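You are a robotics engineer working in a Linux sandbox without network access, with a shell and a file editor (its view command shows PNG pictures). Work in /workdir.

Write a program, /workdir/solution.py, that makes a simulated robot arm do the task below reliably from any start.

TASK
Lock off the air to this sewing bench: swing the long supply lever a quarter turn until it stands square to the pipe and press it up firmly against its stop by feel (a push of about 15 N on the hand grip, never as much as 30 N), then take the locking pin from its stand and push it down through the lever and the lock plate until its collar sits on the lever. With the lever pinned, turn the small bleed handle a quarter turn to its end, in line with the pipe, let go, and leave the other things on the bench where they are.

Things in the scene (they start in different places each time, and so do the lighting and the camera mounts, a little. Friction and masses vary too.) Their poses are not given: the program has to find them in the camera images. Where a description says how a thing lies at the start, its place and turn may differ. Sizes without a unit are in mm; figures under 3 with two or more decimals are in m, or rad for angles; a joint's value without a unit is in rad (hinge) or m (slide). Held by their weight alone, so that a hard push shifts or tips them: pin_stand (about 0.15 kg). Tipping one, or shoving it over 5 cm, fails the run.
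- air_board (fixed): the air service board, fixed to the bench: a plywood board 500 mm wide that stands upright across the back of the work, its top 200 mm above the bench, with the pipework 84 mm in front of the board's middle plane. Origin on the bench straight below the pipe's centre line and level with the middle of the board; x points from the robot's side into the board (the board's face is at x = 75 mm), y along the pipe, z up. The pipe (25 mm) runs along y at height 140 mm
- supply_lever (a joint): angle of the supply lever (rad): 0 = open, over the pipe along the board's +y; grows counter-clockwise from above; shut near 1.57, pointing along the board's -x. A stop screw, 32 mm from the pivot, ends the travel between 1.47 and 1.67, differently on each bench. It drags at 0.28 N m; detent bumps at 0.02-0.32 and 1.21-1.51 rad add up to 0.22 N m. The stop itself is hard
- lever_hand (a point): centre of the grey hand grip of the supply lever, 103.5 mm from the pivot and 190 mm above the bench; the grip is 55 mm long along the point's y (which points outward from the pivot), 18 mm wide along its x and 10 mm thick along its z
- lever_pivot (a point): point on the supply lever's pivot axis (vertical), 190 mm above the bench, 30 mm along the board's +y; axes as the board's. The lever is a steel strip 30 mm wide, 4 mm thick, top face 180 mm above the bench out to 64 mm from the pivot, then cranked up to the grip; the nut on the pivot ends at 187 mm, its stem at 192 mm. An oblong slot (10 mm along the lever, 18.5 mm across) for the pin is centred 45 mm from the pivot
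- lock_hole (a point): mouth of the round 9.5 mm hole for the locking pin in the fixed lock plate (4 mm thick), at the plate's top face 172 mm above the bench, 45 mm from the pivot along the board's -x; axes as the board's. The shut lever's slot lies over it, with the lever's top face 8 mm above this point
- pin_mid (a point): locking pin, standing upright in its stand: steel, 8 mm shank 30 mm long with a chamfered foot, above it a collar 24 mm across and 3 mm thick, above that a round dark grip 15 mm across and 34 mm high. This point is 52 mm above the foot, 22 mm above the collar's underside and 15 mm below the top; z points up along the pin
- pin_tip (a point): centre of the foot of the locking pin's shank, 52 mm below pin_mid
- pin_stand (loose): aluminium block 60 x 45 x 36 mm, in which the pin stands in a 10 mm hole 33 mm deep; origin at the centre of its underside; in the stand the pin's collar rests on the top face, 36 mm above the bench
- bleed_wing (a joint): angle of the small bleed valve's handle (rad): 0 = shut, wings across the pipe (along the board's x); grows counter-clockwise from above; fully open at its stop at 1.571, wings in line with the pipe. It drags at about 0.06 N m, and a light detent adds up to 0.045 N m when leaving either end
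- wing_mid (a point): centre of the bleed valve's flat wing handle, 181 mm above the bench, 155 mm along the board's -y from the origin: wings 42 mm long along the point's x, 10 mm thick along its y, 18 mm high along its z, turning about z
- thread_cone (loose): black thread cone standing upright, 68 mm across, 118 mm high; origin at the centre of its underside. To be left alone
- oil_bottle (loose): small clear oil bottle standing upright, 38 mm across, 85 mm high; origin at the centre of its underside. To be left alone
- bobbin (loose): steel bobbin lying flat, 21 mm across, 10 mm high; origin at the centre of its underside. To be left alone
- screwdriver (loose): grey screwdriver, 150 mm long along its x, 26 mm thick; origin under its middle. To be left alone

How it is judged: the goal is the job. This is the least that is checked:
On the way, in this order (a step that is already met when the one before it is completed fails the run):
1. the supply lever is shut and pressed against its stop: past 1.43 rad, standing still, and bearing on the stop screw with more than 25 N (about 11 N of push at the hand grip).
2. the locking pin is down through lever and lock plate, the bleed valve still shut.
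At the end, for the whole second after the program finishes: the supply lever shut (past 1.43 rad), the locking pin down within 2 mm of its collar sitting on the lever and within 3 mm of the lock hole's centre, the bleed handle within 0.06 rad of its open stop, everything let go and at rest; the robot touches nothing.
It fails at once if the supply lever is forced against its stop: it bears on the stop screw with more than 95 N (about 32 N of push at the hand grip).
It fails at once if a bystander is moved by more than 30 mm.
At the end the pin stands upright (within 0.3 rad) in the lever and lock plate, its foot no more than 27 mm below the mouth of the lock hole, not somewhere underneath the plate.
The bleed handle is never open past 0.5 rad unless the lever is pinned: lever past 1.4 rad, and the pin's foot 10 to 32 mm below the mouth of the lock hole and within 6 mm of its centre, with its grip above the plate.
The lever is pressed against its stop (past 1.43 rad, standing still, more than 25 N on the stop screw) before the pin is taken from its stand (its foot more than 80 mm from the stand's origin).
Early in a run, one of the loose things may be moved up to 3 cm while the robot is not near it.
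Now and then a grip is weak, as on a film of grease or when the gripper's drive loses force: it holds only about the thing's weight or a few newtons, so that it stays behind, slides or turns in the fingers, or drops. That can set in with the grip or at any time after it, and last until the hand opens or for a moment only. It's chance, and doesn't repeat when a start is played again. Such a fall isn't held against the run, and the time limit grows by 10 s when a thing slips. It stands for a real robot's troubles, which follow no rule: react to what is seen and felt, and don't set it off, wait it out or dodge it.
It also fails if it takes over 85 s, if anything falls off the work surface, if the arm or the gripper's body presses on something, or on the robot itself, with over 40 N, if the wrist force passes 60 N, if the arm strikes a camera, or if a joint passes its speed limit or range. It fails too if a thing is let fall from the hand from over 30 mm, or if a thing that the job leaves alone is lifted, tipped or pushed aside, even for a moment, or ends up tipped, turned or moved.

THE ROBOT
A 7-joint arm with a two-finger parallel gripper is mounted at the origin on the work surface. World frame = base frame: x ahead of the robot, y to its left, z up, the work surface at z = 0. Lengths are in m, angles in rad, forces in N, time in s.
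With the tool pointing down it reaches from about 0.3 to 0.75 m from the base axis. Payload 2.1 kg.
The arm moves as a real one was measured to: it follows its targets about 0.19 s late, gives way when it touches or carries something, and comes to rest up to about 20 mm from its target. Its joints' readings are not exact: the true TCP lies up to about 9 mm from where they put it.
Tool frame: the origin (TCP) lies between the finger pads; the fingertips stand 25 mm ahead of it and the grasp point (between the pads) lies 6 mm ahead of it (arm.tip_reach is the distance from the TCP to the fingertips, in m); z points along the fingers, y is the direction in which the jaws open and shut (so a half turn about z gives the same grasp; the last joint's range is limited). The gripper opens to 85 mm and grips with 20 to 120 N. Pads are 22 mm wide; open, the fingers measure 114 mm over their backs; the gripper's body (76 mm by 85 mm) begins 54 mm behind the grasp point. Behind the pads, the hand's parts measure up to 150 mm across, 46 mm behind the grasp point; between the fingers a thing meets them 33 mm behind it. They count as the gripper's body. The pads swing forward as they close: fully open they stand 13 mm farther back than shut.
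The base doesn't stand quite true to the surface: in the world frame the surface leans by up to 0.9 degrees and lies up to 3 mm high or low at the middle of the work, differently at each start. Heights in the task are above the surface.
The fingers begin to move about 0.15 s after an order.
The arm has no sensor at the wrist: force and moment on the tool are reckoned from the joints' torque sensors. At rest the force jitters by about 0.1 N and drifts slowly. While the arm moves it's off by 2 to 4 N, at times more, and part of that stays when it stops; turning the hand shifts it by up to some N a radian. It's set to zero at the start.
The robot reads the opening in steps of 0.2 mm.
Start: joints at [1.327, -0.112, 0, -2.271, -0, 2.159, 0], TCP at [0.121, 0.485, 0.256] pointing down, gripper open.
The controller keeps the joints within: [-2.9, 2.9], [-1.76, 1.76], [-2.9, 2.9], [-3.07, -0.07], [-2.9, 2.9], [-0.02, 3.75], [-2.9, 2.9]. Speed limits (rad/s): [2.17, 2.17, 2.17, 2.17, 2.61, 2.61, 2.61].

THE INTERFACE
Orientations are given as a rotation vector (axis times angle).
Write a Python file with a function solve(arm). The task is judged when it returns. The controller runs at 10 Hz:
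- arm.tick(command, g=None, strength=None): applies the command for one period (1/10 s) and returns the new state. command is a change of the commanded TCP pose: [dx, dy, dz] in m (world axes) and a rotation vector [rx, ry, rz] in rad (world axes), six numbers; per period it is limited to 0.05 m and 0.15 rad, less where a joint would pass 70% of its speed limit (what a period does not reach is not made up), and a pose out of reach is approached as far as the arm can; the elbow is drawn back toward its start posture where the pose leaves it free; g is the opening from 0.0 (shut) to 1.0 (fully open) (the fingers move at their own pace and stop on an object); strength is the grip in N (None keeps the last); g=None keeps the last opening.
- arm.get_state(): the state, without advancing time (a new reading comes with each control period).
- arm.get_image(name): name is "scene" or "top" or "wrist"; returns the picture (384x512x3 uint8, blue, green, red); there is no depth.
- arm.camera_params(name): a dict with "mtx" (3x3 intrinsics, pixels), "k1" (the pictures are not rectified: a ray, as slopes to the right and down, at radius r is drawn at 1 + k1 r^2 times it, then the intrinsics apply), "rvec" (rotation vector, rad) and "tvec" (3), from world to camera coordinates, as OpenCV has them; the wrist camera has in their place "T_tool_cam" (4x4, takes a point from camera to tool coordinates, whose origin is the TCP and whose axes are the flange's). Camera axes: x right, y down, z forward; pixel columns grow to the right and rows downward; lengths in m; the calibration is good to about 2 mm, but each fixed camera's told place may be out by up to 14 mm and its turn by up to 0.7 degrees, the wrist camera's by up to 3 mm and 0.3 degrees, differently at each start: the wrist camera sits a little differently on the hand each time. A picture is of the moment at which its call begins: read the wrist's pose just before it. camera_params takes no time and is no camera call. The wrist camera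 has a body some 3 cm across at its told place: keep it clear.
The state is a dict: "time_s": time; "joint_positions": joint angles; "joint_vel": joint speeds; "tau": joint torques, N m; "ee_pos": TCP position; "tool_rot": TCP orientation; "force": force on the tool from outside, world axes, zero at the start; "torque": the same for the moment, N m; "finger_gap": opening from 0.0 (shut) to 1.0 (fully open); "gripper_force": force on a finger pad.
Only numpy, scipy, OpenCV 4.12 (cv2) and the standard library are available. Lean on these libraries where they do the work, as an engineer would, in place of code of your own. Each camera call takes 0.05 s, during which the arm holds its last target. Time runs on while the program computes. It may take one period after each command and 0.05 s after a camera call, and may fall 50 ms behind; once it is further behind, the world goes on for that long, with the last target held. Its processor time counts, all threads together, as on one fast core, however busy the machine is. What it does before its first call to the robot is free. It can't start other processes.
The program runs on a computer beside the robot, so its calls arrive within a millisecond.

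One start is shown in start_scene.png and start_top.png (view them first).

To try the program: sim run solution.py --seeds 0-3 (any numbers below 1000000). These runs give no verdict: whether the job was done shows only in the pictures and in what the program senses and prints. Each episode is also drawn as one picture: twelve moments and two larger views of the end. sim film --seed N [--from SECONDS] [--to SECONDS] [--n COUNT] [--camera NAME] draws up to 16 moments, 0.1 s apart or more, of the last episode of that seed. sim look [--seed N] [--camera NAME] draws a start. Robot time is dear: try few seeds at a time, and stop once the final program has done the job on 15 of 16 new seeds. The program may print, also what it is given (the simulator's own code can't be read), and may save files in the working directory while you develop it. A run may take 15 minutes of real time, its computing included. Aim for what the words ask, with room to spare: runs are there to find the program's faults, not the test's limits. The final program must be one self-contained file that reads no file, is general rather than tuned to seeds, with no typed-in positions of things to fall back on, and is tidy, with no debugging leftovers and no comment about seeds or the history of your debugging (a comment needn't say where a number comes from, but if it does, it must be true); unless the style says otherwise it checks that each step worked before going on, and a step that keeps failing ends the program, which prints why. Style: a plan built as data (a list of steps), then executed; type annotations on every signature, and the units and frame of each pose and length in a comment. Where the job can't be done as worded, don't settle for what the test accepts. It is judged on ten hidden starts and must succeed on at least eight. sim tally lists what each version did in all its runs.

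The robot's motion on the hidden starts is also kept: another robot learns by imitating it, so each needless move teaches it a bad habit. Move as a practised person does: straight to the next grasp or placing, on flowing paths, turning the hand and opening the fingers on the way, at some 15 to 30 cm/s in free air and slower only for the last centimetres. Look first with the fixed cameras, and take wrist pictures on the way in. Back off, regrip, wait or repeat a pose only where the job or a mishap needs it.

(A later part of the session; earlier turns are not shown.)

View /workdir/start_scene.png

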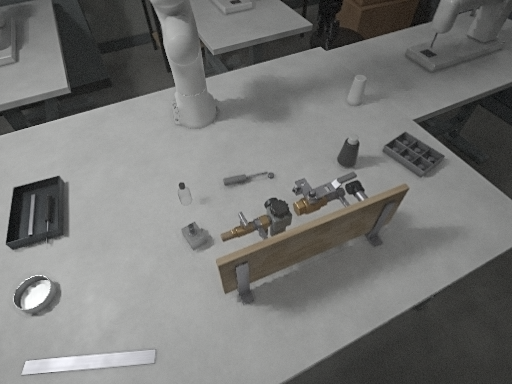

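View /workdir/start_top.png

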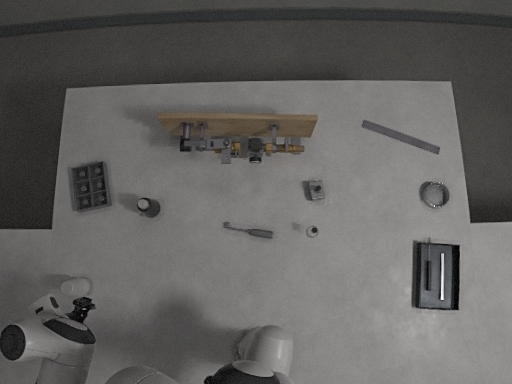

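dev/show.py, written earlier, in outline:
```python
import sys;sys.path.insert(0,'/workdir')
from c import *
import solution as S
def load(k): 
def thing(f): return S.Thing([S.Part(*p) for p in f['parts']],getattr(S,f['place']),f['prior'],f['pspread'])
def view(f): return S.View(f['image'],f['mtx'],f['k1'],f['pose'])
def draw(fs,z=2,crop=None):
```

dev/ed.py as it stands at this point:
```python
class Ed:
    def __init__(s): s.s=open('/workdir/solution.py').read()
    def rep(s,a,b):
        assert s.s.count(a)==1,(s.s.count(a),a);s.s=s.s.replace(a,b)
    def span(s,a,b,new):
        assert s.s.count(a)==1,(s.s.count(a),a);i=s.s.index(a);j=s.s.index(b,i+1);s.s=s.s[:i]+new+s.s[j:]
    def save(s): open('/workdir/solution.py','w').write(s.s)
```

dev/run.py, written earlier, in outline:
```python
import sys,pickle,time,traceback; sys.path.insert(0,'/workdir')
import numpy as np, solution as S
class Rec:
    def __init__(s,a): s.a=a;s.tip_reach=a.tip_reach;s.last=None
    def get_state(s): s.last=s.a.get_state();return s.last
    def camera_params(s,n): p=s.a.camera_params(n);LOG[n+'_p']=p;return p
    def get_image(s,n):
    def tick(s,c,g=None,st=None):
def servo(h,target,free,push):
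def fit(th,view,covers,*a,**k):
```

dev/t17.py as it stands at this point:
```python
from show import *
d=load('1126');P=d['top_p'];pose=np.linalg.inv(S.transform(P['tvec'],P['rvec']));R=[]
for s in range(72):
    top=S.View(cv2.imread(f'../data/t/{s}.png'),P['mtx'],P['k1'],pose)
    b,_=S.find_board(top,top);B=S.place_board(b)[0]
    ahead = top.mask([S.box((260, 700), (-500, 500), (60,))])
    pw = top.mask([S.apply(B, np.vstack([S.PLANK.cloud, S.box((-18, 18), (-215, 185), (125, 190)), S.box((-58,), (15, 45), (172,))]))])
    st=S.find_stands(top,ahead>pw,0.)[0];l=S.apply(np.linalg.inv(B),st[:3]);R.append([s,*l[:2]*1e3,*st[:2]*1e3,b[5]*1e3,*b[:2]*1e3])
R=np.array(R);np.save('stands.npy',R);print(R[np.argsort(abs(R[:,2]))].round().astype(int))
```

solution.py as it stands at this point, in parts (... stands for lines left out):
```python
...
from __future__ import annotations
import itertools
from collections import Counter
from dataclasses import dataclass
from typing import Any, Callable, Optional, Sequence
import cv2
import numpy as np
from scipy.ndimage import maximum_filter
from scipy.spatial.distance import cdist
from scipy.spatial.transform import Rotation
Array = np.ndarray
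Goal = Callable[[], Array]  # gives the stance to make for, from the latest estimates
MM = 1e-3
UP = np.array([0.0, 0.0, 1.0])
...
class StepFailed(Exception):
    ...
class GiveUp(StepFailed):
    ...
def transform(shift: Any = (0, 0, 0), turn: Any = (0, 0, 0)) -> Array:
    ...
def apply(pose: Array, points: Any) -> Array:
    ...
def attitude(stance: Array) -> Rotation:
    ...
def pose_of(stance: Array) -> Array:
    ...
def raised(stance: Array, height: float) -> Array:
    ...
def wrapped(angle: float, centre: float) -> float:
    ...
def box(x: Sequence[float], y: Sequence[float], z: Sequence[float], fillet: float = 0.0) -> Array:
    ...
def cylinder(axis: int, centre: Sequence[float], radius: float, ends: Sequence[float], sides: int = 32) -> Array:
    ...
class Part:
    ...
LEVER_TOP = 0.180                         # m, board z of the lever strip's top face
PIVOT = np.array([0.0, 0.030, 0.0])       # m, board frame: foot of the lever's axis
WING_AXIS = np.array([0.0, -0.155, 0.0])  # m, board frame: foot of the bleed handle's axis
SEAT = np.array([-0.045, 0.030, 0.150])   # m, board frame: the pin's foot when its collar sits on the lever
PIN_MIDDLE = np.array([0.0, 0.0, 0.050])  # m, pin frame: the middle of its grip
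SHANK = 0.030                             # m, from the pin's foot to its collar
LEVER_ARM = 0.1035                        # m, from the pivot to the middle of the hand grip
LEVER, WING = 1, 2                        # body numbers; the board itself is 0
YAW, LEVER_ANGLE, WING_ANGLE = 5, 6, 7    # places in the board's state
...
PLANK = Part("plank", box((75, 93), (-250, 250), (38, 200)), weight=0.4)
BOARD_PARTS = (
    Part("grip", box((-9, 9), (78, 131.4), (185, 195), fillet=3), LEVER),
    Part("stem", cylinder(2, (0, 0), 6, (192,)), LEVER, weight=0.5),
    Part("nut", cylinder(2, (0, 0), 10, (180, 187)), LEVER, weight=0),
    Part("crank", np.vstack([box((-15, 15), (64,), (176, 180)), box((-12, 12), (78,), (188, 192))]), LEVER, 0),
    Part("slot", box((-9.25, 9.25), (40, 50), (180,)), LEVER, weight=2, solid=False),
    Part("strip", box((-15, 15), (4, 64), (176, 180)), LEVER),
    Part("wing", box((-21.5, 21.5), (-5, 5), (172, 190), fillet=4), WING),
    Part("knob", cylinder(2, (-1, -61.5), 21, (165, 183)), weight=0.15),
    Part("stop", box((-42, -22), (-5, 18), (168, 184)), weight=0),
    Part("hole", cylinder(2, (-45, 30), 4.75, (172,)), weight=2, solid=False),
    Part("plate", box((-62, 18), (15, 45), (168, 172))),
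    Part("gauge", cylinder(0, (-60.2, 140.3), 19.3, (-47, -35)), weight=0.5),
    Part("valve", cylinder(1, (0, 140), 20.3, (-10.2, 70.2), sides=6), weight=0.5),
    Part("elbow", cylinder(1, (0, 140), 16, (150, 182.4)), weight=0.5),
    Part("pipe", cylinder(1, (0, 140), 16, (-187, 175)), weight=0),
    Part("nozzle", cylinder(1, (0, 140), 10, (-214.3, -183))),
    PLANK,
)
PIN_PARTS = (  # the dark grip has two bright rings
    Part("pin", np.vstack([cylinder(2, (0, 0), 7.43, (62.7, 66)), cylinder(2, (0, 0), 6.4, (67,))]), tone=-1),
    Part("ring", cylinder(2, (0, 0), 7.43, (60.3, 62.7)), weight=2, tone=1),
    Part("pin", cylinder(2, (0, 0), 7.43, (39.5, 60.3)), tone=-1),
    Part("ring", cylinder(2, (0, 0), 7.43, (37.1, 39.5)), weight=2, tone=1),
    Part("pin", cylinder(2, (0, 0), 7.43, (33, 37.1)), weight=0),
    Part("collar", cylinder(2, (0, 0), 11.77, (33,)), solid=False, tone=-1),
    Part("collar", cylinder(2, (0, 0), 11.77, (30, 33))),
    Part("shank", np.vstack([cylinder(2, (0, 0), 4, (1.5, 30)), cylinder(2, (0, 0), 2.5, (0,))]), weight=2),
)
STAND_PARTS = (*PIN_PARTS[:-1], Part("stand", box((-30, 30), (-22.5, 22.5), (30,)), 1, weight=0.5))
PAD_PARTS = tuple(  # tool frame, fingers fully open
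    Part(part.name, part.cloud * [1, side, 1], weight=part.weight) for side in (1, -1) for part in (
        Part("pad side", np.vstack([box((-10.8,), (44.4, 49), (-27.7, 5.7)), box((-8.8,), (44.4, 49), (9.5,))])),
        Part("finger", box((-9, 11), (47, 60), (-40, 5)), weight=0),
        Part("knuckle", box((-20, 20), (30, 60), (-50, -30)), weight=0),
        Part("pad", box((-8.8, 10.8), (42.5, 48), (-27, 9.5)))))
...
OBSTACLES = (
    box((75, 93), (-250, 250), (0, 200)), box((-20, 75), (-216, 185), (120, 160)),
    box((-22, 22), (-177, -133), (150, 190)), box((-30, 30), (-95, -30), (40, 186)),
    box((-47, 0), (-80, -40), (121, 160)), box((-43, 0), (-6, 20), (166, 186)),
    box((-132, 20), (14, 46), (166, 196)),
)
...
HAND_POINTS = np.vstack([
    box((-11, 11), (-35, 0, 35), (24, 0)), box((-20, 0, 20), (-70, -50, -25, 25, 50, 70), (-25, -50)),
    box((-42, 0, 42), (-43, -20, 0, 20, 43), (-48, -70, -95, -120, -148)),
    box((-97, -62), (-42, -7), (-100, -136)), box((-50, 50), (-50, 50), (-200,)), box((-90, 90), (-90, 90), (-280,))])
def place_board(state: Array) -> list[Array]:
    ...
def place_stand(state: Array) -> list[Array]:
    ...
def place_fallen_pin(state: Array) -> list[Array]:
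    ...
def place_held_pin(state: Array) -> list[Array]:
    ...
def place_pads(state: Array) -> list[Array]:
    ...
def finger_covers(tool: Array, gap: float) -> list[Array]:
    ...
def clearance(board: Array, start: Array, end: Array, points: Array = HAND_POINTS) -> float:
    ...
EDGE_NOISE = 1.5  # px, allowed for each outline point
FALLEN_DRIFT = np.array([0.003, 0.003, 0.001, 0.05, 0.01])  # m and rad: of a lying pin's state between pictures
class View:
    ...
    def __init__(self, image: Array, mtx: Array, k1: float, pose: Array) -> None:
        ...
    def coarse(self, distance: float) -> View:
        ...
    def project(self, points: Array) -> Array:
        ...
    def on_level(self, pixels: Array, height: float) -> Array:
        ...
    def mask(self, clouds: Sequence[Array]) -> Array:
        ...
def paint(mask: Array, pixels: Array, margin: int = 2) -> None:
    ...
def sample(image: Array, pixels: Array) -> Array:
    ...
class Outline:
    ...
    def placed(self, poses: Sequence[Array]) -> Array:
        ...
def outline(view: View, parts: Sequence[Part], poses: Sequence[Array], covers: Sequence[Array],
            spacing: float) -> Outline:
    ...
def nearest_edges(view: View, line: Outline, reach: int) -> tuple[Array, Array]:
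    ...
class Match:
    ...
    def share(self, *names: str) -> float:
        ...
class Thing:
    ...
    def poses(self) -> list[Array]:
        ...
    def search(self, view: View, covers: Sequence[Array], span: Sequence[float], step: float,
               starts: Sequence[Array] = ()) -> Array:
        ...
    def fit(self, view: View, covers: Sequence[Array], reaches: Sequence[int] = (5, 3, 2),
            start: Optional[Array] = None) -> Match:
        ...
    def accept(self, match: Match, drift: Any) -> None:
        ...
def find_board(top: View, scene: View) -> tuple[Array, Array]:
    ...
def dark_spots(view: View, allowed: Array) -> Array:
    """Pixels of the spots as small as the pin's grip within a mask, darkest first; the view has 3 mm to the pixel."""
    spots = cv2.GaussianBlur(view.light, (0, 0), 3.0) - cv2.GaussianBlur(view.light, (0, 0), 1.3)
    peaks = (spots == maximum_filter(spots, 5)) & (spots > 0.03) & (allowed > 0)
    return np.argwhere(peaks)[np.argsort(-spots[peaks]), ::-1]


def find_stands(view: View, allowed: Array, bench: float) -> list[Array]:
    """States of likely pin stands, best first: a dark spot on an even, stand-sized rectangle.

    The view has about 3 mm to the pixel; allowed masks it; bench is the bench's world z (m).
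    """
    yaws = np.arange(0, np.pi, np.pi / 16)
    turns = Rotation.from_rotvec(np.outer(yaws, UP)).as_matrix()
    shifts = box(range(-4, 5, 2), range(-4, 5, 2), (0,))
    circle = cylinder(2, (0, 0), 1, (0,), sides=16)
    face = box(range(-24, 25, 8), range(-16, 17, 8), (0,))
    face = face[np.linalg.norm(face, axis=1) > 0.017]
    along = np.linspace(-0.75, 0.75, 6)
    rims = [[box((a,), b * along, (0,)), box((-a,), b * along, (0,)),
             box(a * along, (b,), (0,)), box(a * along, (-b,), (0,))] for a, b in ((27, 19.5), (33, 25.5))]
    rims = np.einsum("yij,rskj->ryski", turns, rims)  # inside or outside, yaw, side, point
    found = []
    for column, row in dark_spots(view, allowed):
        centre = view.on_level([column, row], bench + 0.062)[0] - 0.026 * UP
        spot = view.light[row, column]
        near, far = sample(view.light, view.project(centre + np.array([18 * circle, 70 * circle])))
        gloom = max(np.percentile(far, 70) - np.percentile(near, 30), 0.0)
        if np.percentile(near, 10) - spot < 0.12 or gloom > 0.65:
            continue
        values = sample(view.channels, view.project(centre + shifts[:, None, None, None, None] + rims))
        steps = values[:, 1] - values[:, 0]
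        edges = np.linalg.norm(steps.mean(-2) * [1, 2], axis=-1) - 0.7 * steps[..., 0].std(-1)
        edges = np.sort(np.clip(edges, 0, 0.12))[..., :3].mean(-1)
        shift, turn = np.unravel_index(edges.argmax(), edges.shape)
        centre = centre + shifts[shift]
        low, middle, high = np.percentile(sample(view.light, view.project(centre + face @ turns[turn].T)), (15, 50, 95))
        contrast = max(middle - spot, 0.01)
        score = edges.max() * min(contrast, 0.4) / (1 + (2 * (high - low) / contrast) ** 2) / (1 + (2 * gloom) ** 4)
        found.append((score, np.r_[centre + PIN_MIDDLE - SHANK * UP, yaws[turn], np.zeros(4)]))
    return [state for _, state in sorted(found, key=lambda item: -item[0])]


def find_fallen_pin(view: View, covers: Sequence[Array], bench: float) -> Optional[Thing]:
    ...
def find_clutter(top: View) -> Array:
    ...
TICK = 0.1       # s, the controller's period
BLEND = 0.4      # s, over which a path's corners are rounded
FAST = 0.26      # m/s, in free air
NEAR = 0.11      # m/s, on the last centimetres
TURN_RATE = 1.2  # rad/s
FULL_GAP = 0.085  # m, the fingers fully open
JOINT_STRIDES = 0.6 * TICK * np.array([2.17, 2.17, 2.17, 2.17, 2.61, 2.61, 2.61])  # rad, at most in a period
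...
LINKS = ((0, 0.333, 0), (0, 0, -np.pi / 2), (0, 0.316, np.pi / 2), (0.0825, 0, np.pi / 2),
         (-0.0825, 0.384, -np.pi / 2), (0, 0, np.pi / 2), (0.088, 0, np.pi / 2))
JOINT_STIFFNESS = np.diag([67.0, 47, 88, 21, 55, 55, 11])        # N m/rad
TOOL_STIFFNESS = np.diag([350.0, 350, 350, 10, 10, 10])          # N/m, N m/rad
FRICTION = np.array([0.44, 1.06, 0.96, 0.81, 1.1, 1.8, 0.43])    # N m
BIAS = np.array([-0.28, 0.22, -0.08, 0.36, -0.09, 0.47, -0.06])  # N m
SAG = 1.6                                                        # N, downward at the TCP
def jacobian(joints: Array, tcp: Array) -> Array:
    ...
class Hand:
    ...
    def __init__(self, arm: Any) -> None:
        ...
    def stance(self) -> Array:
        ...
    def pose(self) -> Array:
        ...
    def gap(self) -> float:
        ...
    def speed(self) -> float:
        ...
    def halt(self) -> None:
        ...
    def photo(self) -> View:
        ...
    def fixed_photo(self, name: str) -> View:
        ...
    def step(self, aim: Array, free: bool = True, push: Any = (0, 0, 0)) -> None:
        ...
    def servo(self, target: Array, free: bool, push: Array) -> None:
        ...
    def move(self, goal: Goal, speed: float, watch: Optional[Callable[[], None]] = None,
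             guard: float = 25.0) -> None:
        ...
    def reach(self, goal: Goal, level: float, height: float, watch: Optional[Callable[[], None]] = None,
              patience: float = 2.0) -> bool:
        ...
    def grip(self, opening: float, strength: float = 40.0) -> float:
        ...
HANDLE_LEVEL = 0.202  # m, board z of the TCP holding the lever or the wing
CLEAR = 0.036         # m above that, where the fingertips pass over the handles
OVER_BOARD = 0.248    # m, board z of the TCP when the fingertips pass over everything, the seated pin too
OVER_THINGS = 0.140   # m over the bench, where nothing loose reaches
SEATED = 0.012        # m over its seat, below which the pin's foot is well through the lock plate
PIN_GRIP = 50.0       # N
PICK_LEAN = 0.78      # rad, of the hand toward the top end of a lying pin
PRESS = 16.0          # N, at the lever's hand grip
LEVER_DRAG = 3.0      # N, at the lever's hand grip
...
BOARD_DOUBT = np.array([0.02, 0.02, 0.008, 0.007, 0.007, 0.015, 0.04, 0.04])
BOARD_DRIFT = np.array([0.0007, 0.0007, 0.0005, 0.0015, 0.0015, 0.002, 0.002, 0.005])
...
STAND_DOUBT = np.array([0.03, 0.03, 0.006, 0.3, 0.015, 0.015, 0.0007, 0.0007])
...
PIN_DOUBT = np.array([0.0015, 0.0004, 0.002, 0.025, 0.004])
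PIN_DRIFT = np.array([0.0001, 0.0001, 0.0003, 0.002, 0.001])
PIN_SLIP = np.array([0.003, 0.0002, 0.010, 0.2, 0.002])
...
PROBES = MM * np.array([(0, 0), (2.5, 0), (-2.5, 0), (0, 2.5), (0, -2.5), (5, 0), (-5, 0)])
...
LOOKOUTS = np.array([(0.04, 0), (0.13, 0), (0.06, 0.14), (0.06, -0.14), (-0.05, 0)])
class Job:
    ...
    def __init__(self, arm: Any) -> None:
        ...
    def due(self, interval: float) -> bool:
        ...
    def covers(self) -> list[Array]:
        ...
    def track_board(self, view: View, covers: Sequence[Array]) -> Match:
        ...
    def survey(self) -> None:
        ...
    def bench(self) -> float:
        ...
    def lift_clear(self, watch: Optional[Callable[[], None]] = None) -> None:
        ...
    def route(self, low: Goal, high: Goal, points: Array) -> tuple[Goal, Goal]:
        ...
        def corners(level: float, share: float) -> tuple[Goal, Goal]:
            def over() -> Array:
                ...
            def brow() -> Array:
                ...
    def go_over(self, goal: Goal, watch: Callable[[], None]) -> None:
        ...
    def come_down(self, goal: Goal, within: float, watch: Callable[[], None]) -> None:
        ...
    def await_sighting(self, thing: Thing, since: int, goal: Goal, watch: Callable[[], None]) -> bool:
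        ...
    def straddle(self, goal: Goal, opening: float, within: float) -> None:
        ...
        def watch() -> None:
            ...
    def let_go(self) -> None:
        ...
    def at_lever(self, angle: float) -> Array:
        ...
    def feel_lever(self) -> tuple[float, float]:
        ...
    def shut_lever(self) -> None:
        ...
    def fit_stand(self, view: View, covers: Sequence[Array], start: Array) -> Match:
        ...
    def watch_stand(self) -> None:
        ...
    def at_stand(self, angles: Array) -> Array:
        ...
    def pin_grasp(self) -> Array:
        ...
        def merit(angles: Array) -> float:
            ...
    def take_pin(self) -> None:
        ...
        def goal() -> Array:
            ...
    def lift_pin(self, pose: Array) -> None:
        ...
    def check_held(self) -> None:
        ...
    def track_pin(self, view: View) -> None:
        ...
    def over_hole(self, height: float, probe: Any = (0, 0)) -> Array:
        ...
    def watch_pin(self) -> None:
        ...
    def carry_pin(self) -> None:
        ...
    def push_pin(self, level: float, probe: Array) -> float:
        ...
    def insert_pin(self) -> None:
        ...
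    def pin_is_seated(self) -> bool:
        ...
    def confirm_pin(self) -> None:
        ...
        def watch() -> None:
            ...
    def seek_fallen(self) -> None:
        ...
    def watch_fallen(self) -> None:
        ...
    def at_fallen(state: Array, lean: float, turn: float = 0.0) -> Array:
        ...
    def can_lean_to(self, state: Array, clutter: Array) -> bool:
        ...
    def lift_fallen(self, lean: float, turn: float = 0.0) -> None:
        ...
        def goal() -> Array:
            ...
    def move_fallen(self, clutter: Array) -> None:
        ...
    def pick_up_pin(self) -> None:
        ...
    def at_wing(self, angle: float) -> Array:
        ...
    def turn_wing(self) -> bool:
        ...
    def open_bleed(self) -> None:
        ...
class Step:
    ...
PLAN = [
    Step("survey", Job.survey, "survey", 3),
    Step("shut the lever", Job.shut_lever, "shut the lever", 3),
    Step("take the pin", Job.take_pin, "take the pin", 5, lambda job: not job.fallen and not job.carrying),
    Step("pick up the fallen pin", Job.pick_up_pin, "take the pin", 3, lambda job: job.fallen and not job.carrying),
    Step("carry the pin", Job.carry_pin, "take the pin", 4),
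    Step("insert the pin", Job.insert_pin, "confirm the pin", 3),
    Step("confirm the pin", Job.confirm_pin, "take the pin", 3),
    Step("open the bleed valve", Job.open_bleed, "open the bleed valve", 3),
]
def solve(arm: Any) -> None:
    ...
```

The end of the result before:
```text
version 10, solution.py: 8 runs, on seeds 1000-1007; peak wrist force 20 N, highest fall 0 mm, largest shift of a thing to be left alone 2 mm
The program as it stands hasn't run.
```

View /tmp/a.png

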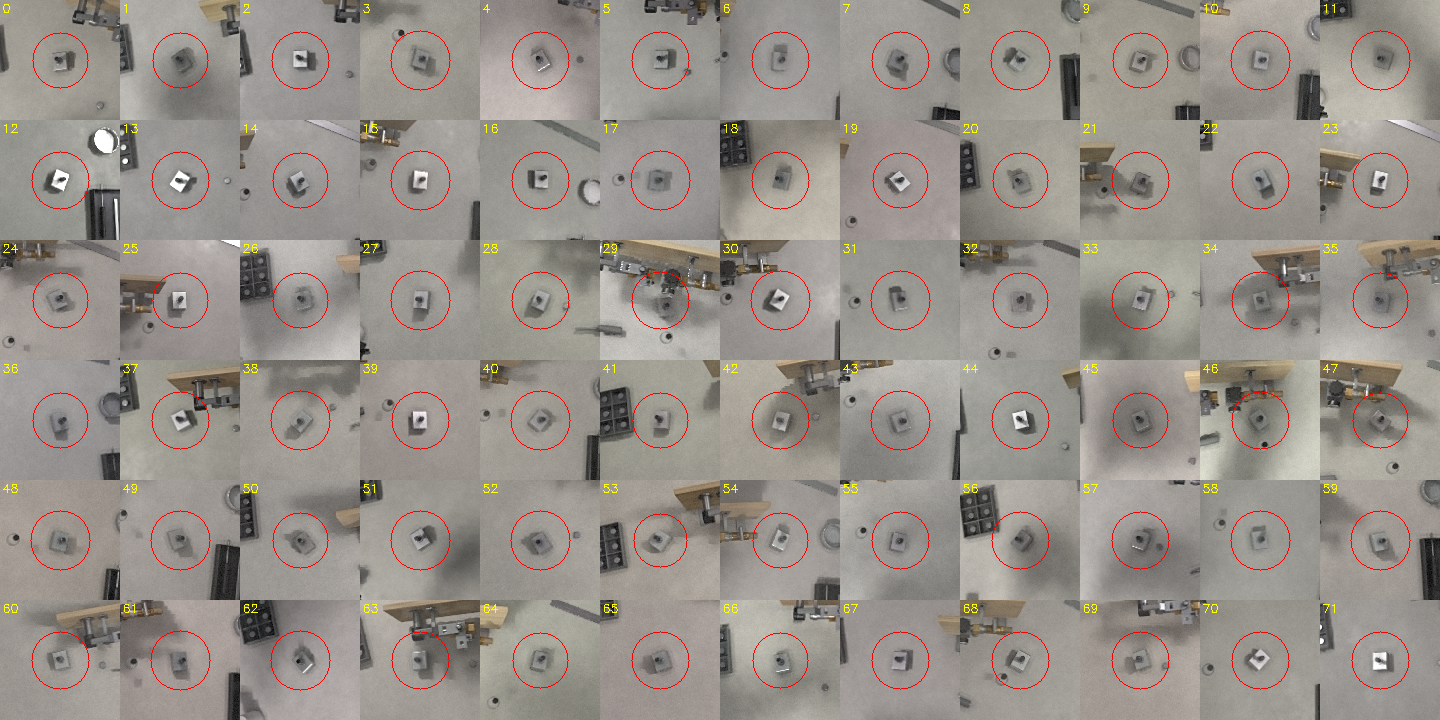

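```bash
cd /workdir; sim tally | tail -2; sim look --seed 1007 --camera top; sim film --seed 1007 --from 9.5 --to 13 --n 12 --camera wrist; python3 -c "
import cv2;print(cv2.imread('data/t/0.png').shape)"; ls -t pics | head -3
```

```text
version 9, dev/err.py: 2 runs, on seeds 49; peak wrist force 20 N, highest fall 0 mm, largest shift of a thing to be left alone 1 mm
version 10, solution.py as it stands: 8 runs, on seeds 1000-1007; peak wrist force 20 N, highest fall 0 mm, largest shift of a thing to be left alone 2 mm
picture: /workdir/pics/look_117.png
picture: /workdir/pics/part_4_1007.png
(384, 512, 3)
part_4_1007.png
look_117.png
film_31_1007.png
```

```bash
cd /workdir/dev && export OMP_NUM_THREADS=1; cat > rank.py <<'E'
from show import *
import inspect
d=load('1126');P=d['top_p'];pose=np.linalg.inv(S.transform(P['tvec'],P['rvec']))
src=inspect.getsource(S.find_stands).replace("found.append((score, np.r_[","found.append((score, np.r_[score,edges.max(),contrast,high-low,gloom,").replace('def find_stands','def fs')
exec(src,S.__dict__)
def cands(im,fn=None):
    top=S.View(im,P['mtx'],P['k1'],pose);b,_=S.find_board(top,top);B=S.place_board(b)[0]
    ahead = top.mask([S.box((260, 700), (-500, 500), (60,))])
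    pw = top.mask([S.apply(B, np.vstack([S.PLANK.cloud, S.box((-18, 18), (-215, 185), (125, 190)), S.box((-58,), (15, 45), (172,))]))])
    return top,(fn or S.fs)(top,ahead>pw,0.)
if __name__=='__main__':
    im=cv2.imread('../pics/look_117.png');print(im.shape);im=cv2.resize(im,(512,384),interpolation=cv2.INTER_AREA) if im.shape[1]!=512 else im
    top,C=cands(im);o=[]
    for c in C[:5]:
        print(c[:8].round(3));p=top.project(c[5:8]).round().astype(int);o.append(cv2.resize(cv2.convertScaleAbs(im[p[1]-25:p[1]+25,p[0]-25:p[0]+25],alpha=1.5),None,fx=6,fy=6,interpolation=cv2.INTER_CUBIC))
    mont(o[:4],4)
    for s in range(72):
        _,C=cands(cv2.imread(f'../data/t/{s}.png'))
        if len(C)>1 and C[0][0]<2.5*C[1][0]:print(s,C[0][:7].round(3),C[1][:7].round(3))
E
python3 rank.py
```

View /tmp/a.png

View /workdir/pics/part_4_1007.png

```text
(384, 512, 3)
[ 0.004  0.013  0.476  0.097  0.08   0.466 -0.208  0.056]
[0.003 0.008 0.409 0.063 0.044 0.451 0.118 0.056]
[ 0.003  0.019  0.317  0.165  0.179  0.559 -0.25   0.056]
[ 0.002  0.018  0.483  0.393  0.323  0.418 -0.073  0.056]
[0.001 0.004 0.5   0.177 0.1   0.484 0.033 0.056]
0 [0.016 0.066 0.688 0.257 0.217 0.525 0.323] [ 0.008  0.02   0.825  0.092  0.108  0.442 -0.205]
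1 [0.012 0.061 0.485 0.078 0.488 0.507 0.332] [ 0.006  0.015  0.769  0.077  0.126  0.429 -0.22 ]
5 [0.016 0.082 0.754 0.368 0.198 0.414 0.255] [ 0.008  0.022  0.934  0.124  0.128  0.431 -0.251]
6 [ 0.009  0.04   0.509  0.212  0.155  0.435 -0.332] [ 0.006  0.017  0.576  0.081  0.17   0.462 -0.144]
11 [0.009 0.04  0.637 0.201 0.356 0.378 0.377] [ 0.005  0.015  0.931  0.123  0.141  0.426 -0.167]
16 [ 0.012  0.066  0.906  0.505  0.136  0.463 -0.43 ] [ 0.006  0.019  0.68   0.146  0.099  0.397 -0.2  ]
17 [ 0.008  0.025  0.479  0.102  0.213  0.387 -0.33 ] [ 0.006  0.017  0.663  0.104  0.096  0.393 -0.203]
20 [0.014 0.043 0.649 0.124 0.249 0.535 0.382] [ 0.011  0.034  0.54   0.13   0.139  0.444 -0.221]
21 [ 0.022  0.082  0.531  0.126  0.343  0.506 -0.302] [ 0.01   0.036  0.669  0.209  0.128  0.481 -0.173]
26 [0.009 0.032 0.571 0.155 0.241 0.504 0.398] [ 0.004  0.014  0.723  0.197  0.119  0.443 -0.175]
29 [ 0.007  0.018  0.925  0.126  0.127  0.354 -0.188] [ 0.006  0.033  0.482  0.22   0.355  0.452 -0.195]
31 [ 0.008  0.042  0.686  0.333  0.257  0.376 -0.311] [ 0.005  0.014  0.843  0.164  0.1    0.376 -0.168]
32 [ 0.008  0.022  0.648  0.093  0.264  0.577 -0.276] [ 0.006  0.016  0.892  0.099  0.101  0.401 -0.187]
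35 [0.012 0.037 0.385 0.063 0.287 0.544 0.286] [ 0.007  0.019  0.616  0.122  0.128  0.376 -0.244]
36 [ 0.013  0.052  0.592  0.203  0.267  0.531 -0.404] [ 0.006  0.018  0.652  0.14   0.092  0.411 -0.161]
47 [ 0.01   0.028  0.725  0.15   0.1    0.579 -0.209] [ 0.006  0.018  0.832  0.133  0.128  0.423 -0.242]
49 [ 0.012  0.04   0.652  0.169  0.233  0.309 -0.402] [ 0.006  0.018  0.719  0.139  0.128  0.404 -0.215]
50 [0.012 0.042 0.662 0.176 0.282 0.501 0.37 ] [ 0.005  0.016  0.825  0.168  0.165  0.431 -0.186]
52 [0.016 0.05  0.758 0.15  0.247 0.4   0.258] [ 0.007  0.02   0.831  0.202  0.089  0.445 -0.216]
57 [0.012 0.05  0.726 0.273 0.263 0.475 0.201] [ 0.006  0.017  0.873  0.122  0.137  0.438 -0.231]
58 [ 0.012  0.047  0.547  0.207  0.108  0.316 -0.294] [ 0.005  0.015  0.557  0.1    0.1    0.38  -0.167]
```

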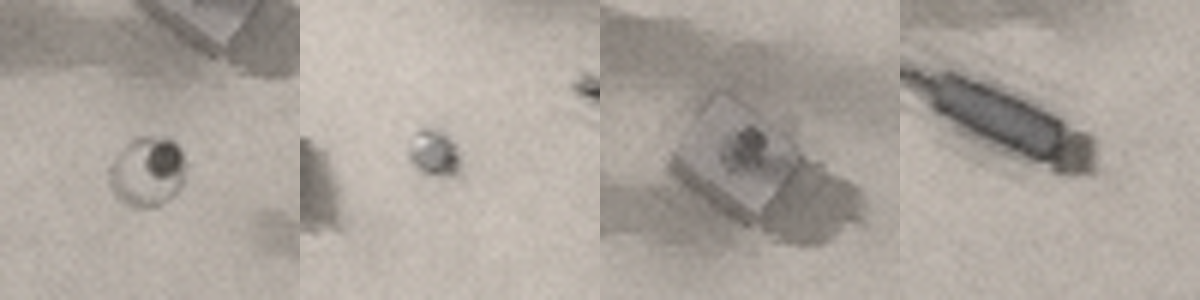

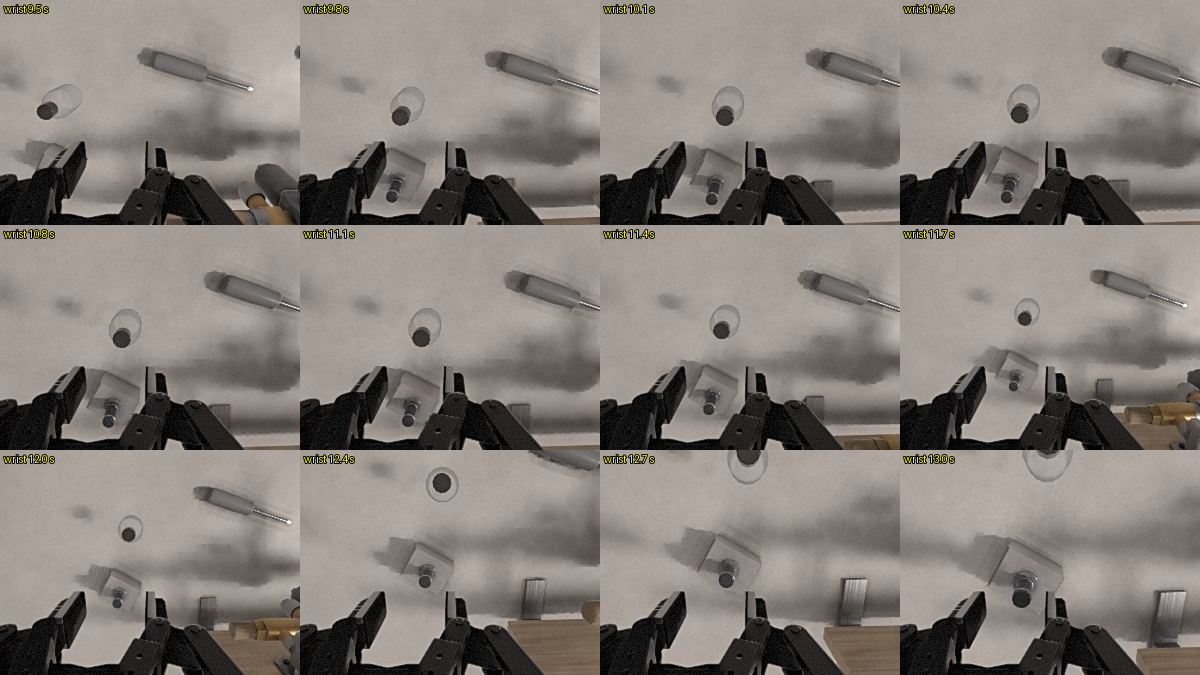

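```bash
cd /workdir; time (for s in $(seq 72 191); do f=$(sim look --seed $s --camera top | sed 's/picture: //'); mv $f data/t/$s.png; done); cp pics/look_117.png data/t/192.png; ls data/t | wc -l
cd dev; export OMP_NUM_THREADS=1; cat > rank2.py <<'E'
from rank import *
import multiprocessing as mp
def one(s):
    im=cv2.imread(f'../data/t/{s}.png')
    try:top,C=cands(im)
    except Exception as e:return s,None,str(e)
    o=[]
    for c in C[:2]:
        p=top.project(c[5:8]).round().astype(int)+30;b=cv2.copyMakeBorder(im,30,30,30,30,0);cr=b[p[1]-22:p[1]+22,p[0]-22:p[0]+22];cr=cv2.resize(cv2.convertScaleAbs(cr,alpha=150/np.median(cr)),None,fx=2,fy=2);o.append(cr)
    cv2.putText(o[0],str(s),(2,12),0,.4,(0,255,255),1)
    return s,C,o[0]
if __name__=='__main__':
    R=mp.get_context('fork').Pool(4).map(one,range(193));pickle.dump([(r[0],r[1]) for r in R],open('cands.pkl','wb'))
    print([(r[0],r[2]) for r in R if r[1] is None]);mont([r[2] for r in R[72:] if r[1] is not None],14)
E
python3 rank2.py
```

View /tmp/a.png

```text
193
[]

real	3m45.669s
user	0m3.716s
sys	0m1.034s
```

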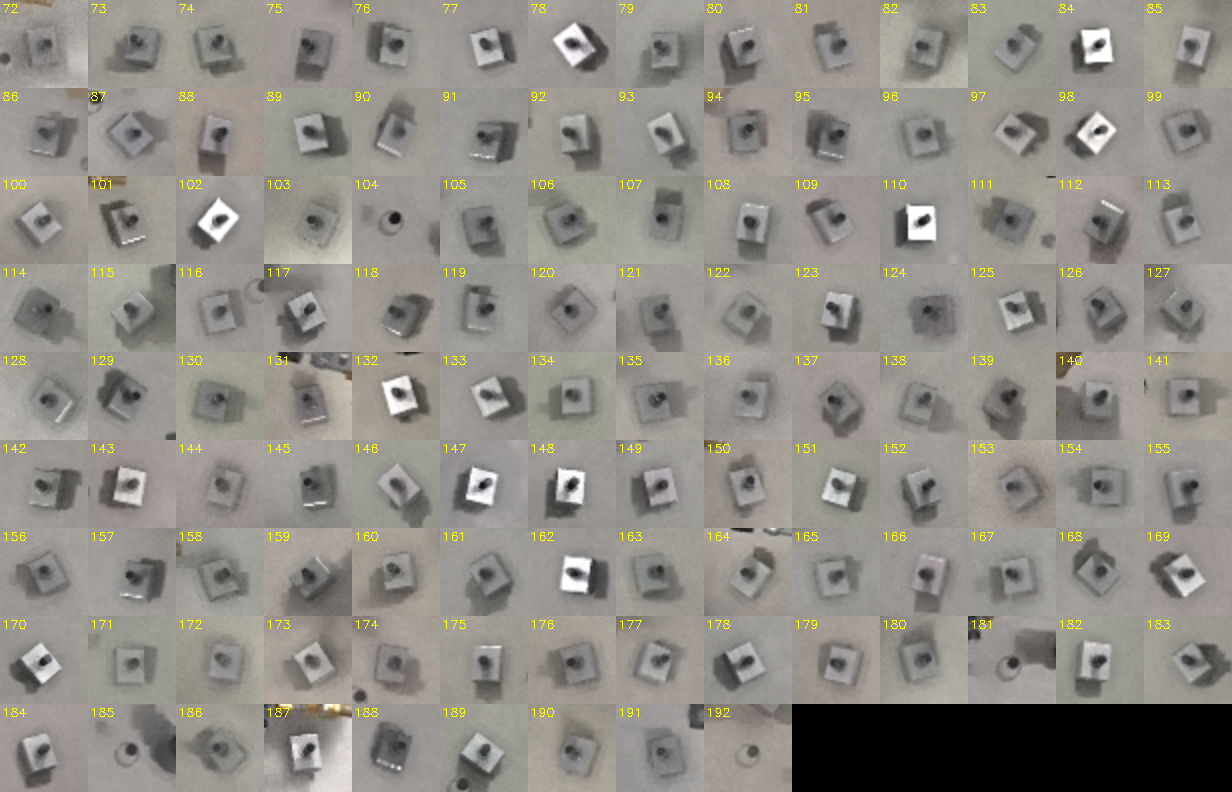

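```bash
cd /workdir/dev; export OMP_NUM_THREADS=1; python3 - <<'E'
from rank import *
C=dict(pickle.load(open('cands.pkl','rb')));o=[]
for s in(29,104,181,185,192):
    im=cv2.imread(f'../data/t/{s}.png');top,_=cands(im);im=cv2.convertScaleAbs(im,alpha=1.3);z=cv2.resize(im,None,fx=2,fy=2)
    for i,c in enumerate(C[s][:6]):
        print(s,i,c[:7].round(3));p=(top.project(c[5:8])*2).astype(int);cv2.putText(z,str(i),(p[0]+10,p[1]-10),0,.6,(0,0,255),2)
    o.append(z[170:530,200:860])
mont(o,2)
E
```

View /tmp/a.png

```text
29 0 [ 0.007  0.018  0.925  0.126  0.127  0.354 -0.188]
29 1 [ 0.006  0.033  0.482  0.22   0.355  0.452 -0.195]
29 2 [0.003 0.008 0.382 0.037 0.032 0.454 0.153]
29 3 [0.002 0.012 0.333 0.13  0.1   0.393 0.073]
29 4 [0.002 0.009 0.273 0.083 0.051 0.396 0.086]
29 5 [0.001 0.026 0.312 0.375 0.416 0.37  0.003]
104 0 [ 0.007  0.021  1.133  0.194  0.168  0.47  -0.174]
104 1 [0.007 0.028 0.584 0.203 0.249 0.515 0.324]
104 2 [0.003 0.013 0.327 0.091 0.042 0.42  0.072]
104 3 [0.002 0.008 0.286 0.055 0.055 0.401 0.154]
104 4 [ 0.001  0.043  0.657  0.745  0.582  0.408 -0.298]
181 0 [ 0.009  0.034  0.74   0.244  0.197  0.48  -0.201]
181 1 [0.009 0.027 0.534 0.072 0.32  0.375 0.394]
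181 2 [0.002 0.012 0.417 0.21  0.112 0.403 0.02 ]
181 3 [0.002 0.007 0.309 0.075 0.073 0.434 0.135]
181 4 [ 0.002  0.02   0.476  0.368  0.36   0.408 -0.014]
181 5 [0.002 0.007 0.325 0.067 0.033 0.4   0.038]
185 0 [ 0.011  0.03   0.717  0.124  0.119  0.451 -0.179]
185 1 [0.005 0.017 0.526 0.128 0.244 0.457 0.251]
185 2 [0.003 0.021 0.282 0.129 0.12  0.366 0.052]
185 3 [0.002 0.008 0.32  0.03  0.037 0.431 0.174]
185 4 [ 0.001  0.052  0.483  0.617  0.533  0.466 -0.253]
185 5 [ 0.001  0.028  0.315  0.377  0.304  0.424 -0.035]
192 0 [ 0.004  0.013  0.476  0.097  0.08   0.466 -0.208]
192 1 [0.003 0.008 0.409 0.063 0.044 0.451 0.118]
192 2 [ 0.003  0.019  0.317  0.165  0.179  0.559 -0.25 ]
192 3 [ 0.002  0.018  0.483  0.393  0.323  0.418 -0.073]
192 4 [0.001 0.004 0.5   0.177 0.1   0.484 0.033]
192 5 [0.001 0.033 0.727 0.865 0.612 0.476 0.297]
```

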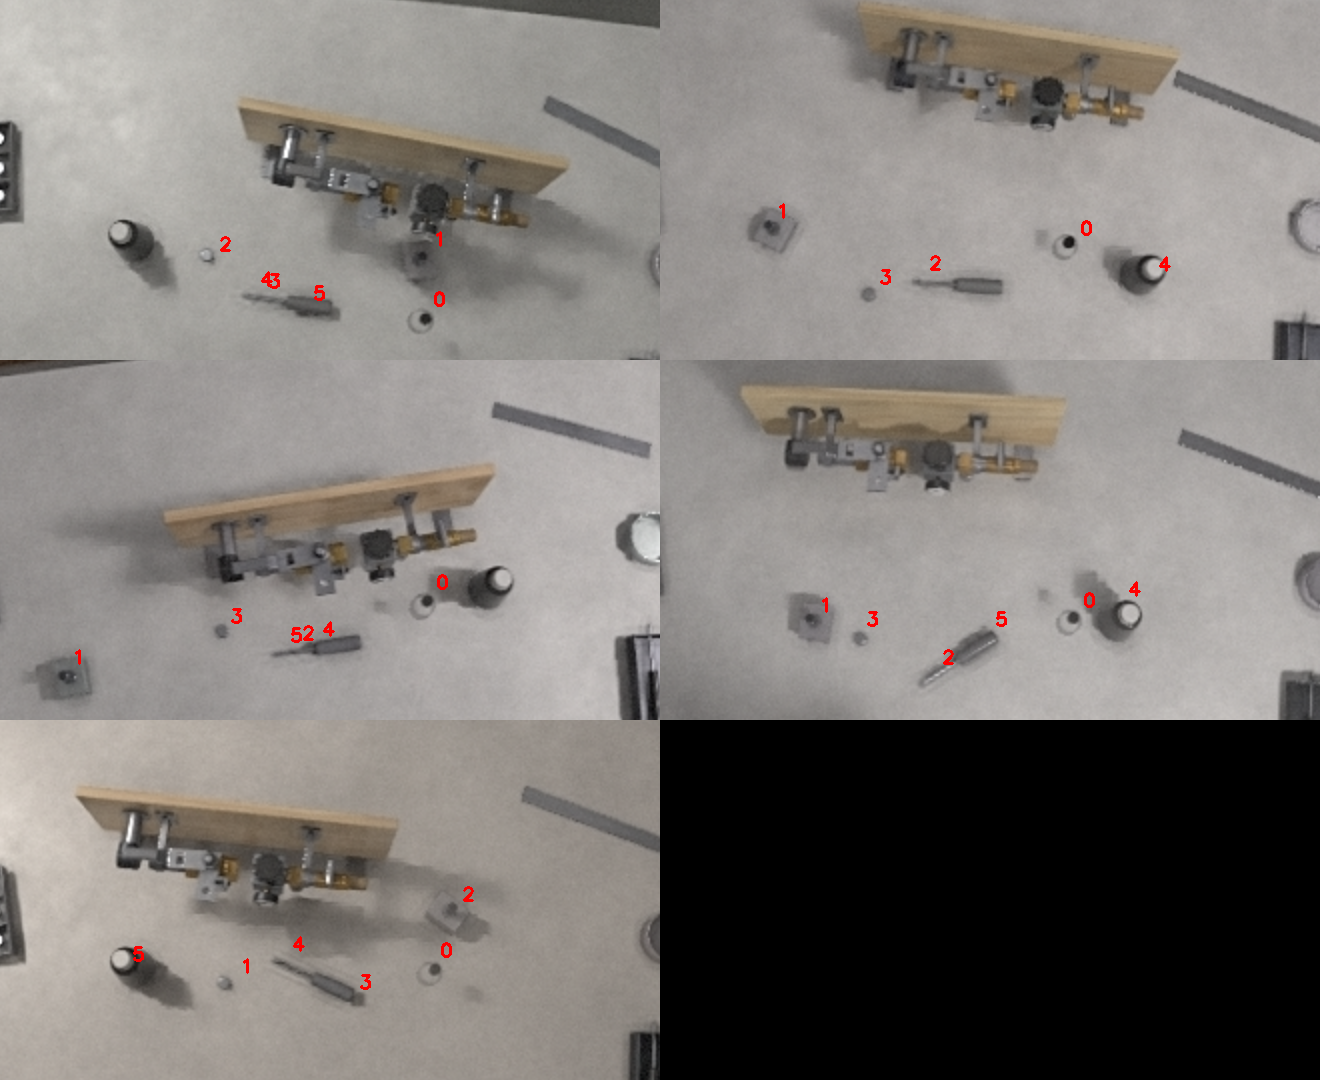

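```bash
cd /workdir/dev; export OMP_NUM_THREADS=1; cat > rank3.py <<'E'
from rank import *
import multiprocessing as mp
C=dict(pickle.load(open('cands.pkl','rb')));TR={29:1,104:1,181:1,185:1,192:2}
def one(s):
    top=S.View(cv2.imread(f'../data/t/{s}.png'),P['mtx'],P['k1'],pose);circle=S.cylinder(2,(0,0),1,(0,),sides=16);F=[]
    t=C[s][TR.get(s,0)]
    for c in C[s]:
        ce=c[5:8]-[0,0,.02];v=S.sample(top.light,top.project(ce+np.array([r*circle for r in(18,26,32,38,70)])))
        b=np.median(v[-1]);F.append([np.linalg.norm(c[5:7]-t[5:7])<.02,*c[:5],np.abs(v[1]-b).mean(),np.abs(v[2]-b).mean(),np.abs(v[3]-b).mean(),np.median(np.abs(v[1]-b)),v[2].std()])
    return np.array(F)
R=mp.get_context('fork').Pool(4).map(one,range(193))
def ev(n,f):
    m=np.array([f(F[F[:,0]==1]).max()/max(f(F[F[:,0]==0]).max(),1e-9) if (F[:,0]==0).any() else 99 for F in R]);print(n,(m<1).sum(),np.sort(m)[:8].round(2),np.argsort(m)[:8])
ev('base',lambda F:F[:,1])
for i in(6,7,8,9,10):
    for cap in(.08,.12,.16):ev((i,cap),lambda F:F[:,1]*np.minimum(F[:,i],cap))
E
python3 rank3.py
```

```text
base 5 [0.48 0.68 0.85 0.96 0.98 1.06 1.19 1.23] [185 192  29 181 104 155 188 191]
(6, 0.08) 2 [0.67 0.96 1.06 1.17 1.26 1.38 1.4  1.43] [185 181 155 104 114 191 192  73]
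(6, 0.12) 1 [0.96 1.   1.06 1.33 1.38 1.58 1.75 2.08] [181 185 155 114 191 192 104 152]
(6, 0.16) 1 [0.92 1.06 1.34 1.38 1.45 1.76 1.77 2.02] [155 181 185 191 192 113 114 172]
(7, 0.08) 2 [0.48 0.96 1.06 1.26 1.38 1.65 1.74 1.94] [185 181 155 114 191  73 192 115]
(7, 0.12) 2 [0.71 0.96 1.37 1.38 1.74 2.29 2.31 2.31] [185 181 155 191 114 188 103 129]
(7, 0.16) 1 [0.95 1.11 1.28 1.78 1.83 2.31 2.32 2.38] [185 181 191 103 155 129 114 192]
(8, 0.08) 2 [0.48 0.96 1.16 1.31 1.38 1.43 1.47 1.52] [185 181 155 123 191  73 114  29]
(8, 0.12) 2 [0.51 0.96 1.11 1.75 1.87 1.87 2.16 2.2 ] [185 181 191 155  73 123  21 114]
(8, 0.16) 2 [0.64 0.83 1.28 2.33 2.33 2.41 2.49 2.5 ] [185 191 181 155 192 103  73 123]
(9, 0.08) 1 [0.96 1.06 1.2  1.26 1.38 1.41 1.52 1.53] [181 155 185 114 191 192  76  73]
(9, 0.12) 1 [0.96 1.02 1.06 1.27 1.38 1.41 1.81 2.03] [181  76 155 114 191 192 185 115]
(9, 0.16) 2 [0.85 0.93 1.2  1.38 1.41 1.69 1.76 1.93] [155  76 181 191 192 114 175 109]
(10, 0.08) 4 [0.37 0.66 0.71 0.92 1.06 1.24 1.27 1.43] [185 181 191  29 155 114 103  73]
(10, 0.12) 5 [0.25 0.44 0.47 0.85 0.92 1.14 1.24 1.56] [185 181 191 103  29 192 114 155]
(10, 0.16) 6 [0.25 0.36 0.37 0.64 0.92 0.98 1.24 1.27] [185 191 181 103  29 192 114 172]
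```

```bash
cd /workdir/dev; export OMP_NUM_THREADS=1; python3 - <<'E'
from ed import Ed
e=Ed()
e.rep('''        near, far = sample(view.light, view.project(centre + np.array([18 * circle, 70 * circle])))
''','''        near, rim, far = sample(view.light, view.project(centre + np.multiply.outer((18, 26, 70), circle)))
''')
e.rep('''        contrast = max(middle - spot, 0.01)
        score = edges.max() * min(contrast, 0.4) / (1 + (2 * (high - low) / contrast) ** 2) / (1 + (2 * gloom) ** 4)
''','''        contrast = max(middle - spot, 0.01)
        bulk = np.abs(rim - np.median(far)).mean()  # the bottle's cap is a dark spot too, but has bare bench round it
        score = (edges.max() * min(contrast, 0.4) * min(bulk, 0.15)
                 / (1 + (2 * (high - low) / contrast) ** 2) / (1 + (2 * gloom) ** 4))
''')
e.save()
E
python3 - <<'E'
from rank import *
C=dict(pickle.load(open('cands.pkl','rb')));TR={29:1,104:1,181:1,185:1,192:2}
for s in range(193):
    _,c=cands(cv2.imread(f'../data/t/{s}.png'));t=C[s][TR.get(s,0)];r=[np.linalg.norm(x[5:7]-t[5:7])<.02 for x in c].index(True)
    if r:print(s,r)
E
python3 rp.py | cut -c1-220
cat > drop2.py <<'E'
import sys; sys.path.insert(0,'/workdir/dev')
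import run as W
from run import S,np
_c=S.Job.check_held;done=[]
def check(j):
    h=j.hand
    if not done and WHEN(j):
        done.append(1);h.opening=.02
        for i in range(2):h.step(h.aim)
        h.opening=0
        for i in range(3):h.step(h.aim)
    _c(j)
WHEN=lambda j:j.hand.stance()[2]>.10
S.Job.check_held=check
solve=W.solve
E
cat > drop3.py <<'E'
import sys; sys.path.insert(0,'/workdir/dev')
import drop2 as D
D.WHEN=lambda j:D.np.linalg.norm(j.hand.stance()[:2]-j.stand.state[:2])>.05
solve=D.solve
E
cd ..; sim run dev/drop2.py --seeds 77; sim run dev/drop3.py --seeds 84
```

```text
155 1
9132 (0, 0) 0.87/0.50/0.70 + 0.63/0.50/0.77 + 0.55/0.74/0.45 + 0.56/0.92/0.53 + 0.59/0.98/0.79 + 0.55/0.75/0.81 + 0.73/0.58/0.87 + 0.79/0.53/0.86 + [ 472.1 -171.3   62.7  291.3  -21.    -4.4] 50ms
3107 (0, 0) 0.78/0.79/0.69 + 0.85/0.64/0.60 + 0.62/0.76/0.57 + 0.70/0.74/0.71 + 0.88/0.69/0.92 + 0.89/0.65/0.84 + 0.91/0.54/0.72 + 0.89/0.56/0.71 + [ 380.7 -293.8   52.4 2844.2  -14.   -11.5] 64ms
1126 (0, 0) 0.70/0.67/0.96 + 0.68/0.88/0.87 + 0.77/0.88/0.86 + 0.73/0.80/0.85 + 0.74/0.80/0.93 + 0.80/0.73/0.97 + 0.83/0.69/0.91 + 0.84/0.67/0.85 + [517.9 323.4  63.8 124.2  -3.4 -11.7] 23ms
1202 (0, 0) 0.58/0.58/0.69 + 0.78/0.49/0.89 + 0.74/0.58/0.81 + 0.90/0.82/0.97 + 0.80/0.78/0.95 + 0.88/0.74/0.93 + 0.81/0.73/0.96 + 0.81/0.72/0.93 + [514.8 346.7  60.4 567.5  -0.9 -11.6] 18ms
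3208 (0, 0) 0.78/0.63/0.79 + 0.73/0.63/0.94 + 0.74/0.60/0.95 + 0.87/0.65/0.99 + 0.83/0.53/0.74 + 0.83/0.52/0.91 + 0.83/0.45/0.98 + 0.85/0.39/0.98 + [514.2 333.7  61.9 -48.8   1.7 -14.5] 68ms
3454 (0, 0) 0.76/0.89/0.94 + 0.71/0.90/0.94 + 0.70/0.81/0.81 + 0.82/0.70/0.66 + 0.79/0.75/0.97 + 0.85/0.63/0.99 + 0.80/0.64/1.00 + 0.82/0.69/1.00 + [444.6 361.   54.4 472.8  -1.2  -6.1] 28ms
4201 (0, 0) 0.80/0.58/0.79 + 0.47/0.63/0.58 + 0.52/0.62/0.46 + 0.66/0.89/0.63 + 0.50/1.00/0.72 + 0.56/0.87/0.81 + 0.61/0.67/0.88 + 0.67/0.52/0.80 + [ 471.3 -172.6   62.8  289.2  -20.6   -2.7] 50ms
3525 (0, 0) 0.80/0.88/0.66 + 0.79/0.93/0.63 + 0.84/0.76/0.59 + 0.81/0.70/0.71 + 0.85/0.70/0.90 + 0.93/0.66/0.73 + 0.89/0.50/0.66 + 0.88/0.58/0.81 + [ 380.5 -293.8   52.4 2843.6  -13.8  -10.9] 63ms
3478 (0, 0) 0.95/0.80/0.48 + 0.90/0.81/0.53 + 0.94/0.83/0.55 + 0.91/0.81/0.60 + 0.90/0.86/0.60 + 0.81/0.88/0.56 + 0.87/0.79/0.62 + 0.90/0.86/0.62 + [ 481.3 -181.8   58.   587.4  -22.9   -0.4] 62ms
3370 (0, 0) 1.00/0.76/0.56 + 0.92/0.87/0.74 + 0.95/0.88/0.75 + 0.94/0.91/0.77 + 0.98/0.81/0.86 + 0.93/0.84/0.92 + 0.95/0.84/0.86 + 0.90/0.84/0.84 + [ 478.9 -180.2   59.1  621.7  -24.2    9.9] 60ms
2134 (0, 0) 1.00/0.83/0.37 + 0.91/1.00/0.65 + 0.81/1.00/0.47 + 0.74/0.96/0.51 + 0.86/0.85/0.52 + 0.86/0.75/0.70 + 0.84/0.75/0.90 + 0.81/0.77/0.85 + [ 480.2 -179.4   60.3  617.7  -25.6   -7.5] 61ms
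1427 (0, 0) 0.83/0.56/0.71 + 0.87/0.59/0.95 + 0.89/0.64/0.98 + 0.88/0.60/0.88 + 0.88/0.73/0.84 + 0.90/0.64/0.75 + 0.89/0.66/0.87 + [ 420.3 -373.6   59.9 2950.7  -25.1    5.5] 21ms
9909 (0, 0) 0.17/0.52/0.50 - 0.33/0.78/0.29 0.18/0.35/0.13 - 0.44/0.75/0.50 0.35/0.24/0.06 - 0.16/0.60/0.16 0.21/0.42/0.15 - 0.36/0.74/0.08 0.16/0.27/0.09 - 0.12/0.18/0.00 - - [519.2 315.9  14.7 196.3   0.    0. ] 37ms
3478 (-0.085, -0.02) - 0.14/0.00/0.20 - 0.30/0.10/0.03 0.26/0.00/0.09 - 0.05/0.21/0.00 0.04/0.72/0.11 - 0.17/0.35/0.00 0.39/0.15/0.08 - 0.11/0.46/0.00 0.07/0.64/0.06 - 0.06/0.42/0.00 0.07/0.72/0.05 - 0.05/0.52/0.00 0.07/
9132 (-0.085, -0.02) - - 0.33/0.10/0.05 - 0.53/0.11/0.08 - - - 0.13/0.01/0.06 - - [ 392.2 -193.4   62.9 1963.5    0.     0. ] 61ms
3370 (-0.085, -0.02) - 0.04/0.57/0.04 - - - - 0.42/0.02/0.38 0.19/0.00/0.03 - 0.41/0.00/0.39 - 0.33/0.17/0.13 - [ 395.8 -195.5   60.2  392.7    0.     0. ] 34ms
4201 (-0.085, -0.02) - - 0.07/0.53/0.14 - 0.09/0.64/0.03 - 0.11/0.53/0.01 - - - - [ 392.  -193.1   63.3 1963.5    0.     0. ] 19ms
1427 (0, 0.1) 0.16/0.67/0.08 - 0.44/0.10/0.01 - 0.21/0.00/0.05 - 0.18/0.06/0.07 - - - - [ 422.  -272.    58.7 2945.2    0.     0. ] 19ms
3107 (0.09, 0.06) - - - - - - - - [ 462.1 -233.8   60.9 2748.9    0.     0. ] 3ms
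seed 77: ran (17.17 s, 0.67 s of it while the program computed)
  peaks (forces smoothed over 0.04 s; joint_speed as a share of its limit): {'wrist_N': 20.31, 'joint_speed': 0.51}
  printed:
    lever pressed against its stop at 1.60 rad with 18 N
    carry the pin: the pin has slipped from the fingers
    pick up the fallen pin: the pin has fallen where the hand cannot get at it
    giving up at the step 'pick up the fallen pin'
    /workdir/data/r_22439431.pkl
seed 77 drawn, picture: /workdir/pics/film_32_77.png
1 run
seed 84: ran (72.13 s, 0.78 s of it while the program computed)
  peaks (forces smoothed over 0.04 s; joint_speed as a share of its limit): {'wrist_N': 16.63, 'joint_speed': 0.64}
  printed:
    lever pressed against its stop at 1.54 rad with 16 N
    carry the pin: the pin has slipped from the fingers
    pick up the fallen pin: the fingers closed to 10 mm, not on the pin
    the pin's foot caught 23 mm above its seat
    the pin's foot caught 23 mm above its seat
    pin seated
    bleed handle at 1.58 rad, its stop felt
    /workdir/data/r_22447131.pkl
seed 84 drawn, picture: /workdir/pics/film_33_84.png
1 run
```

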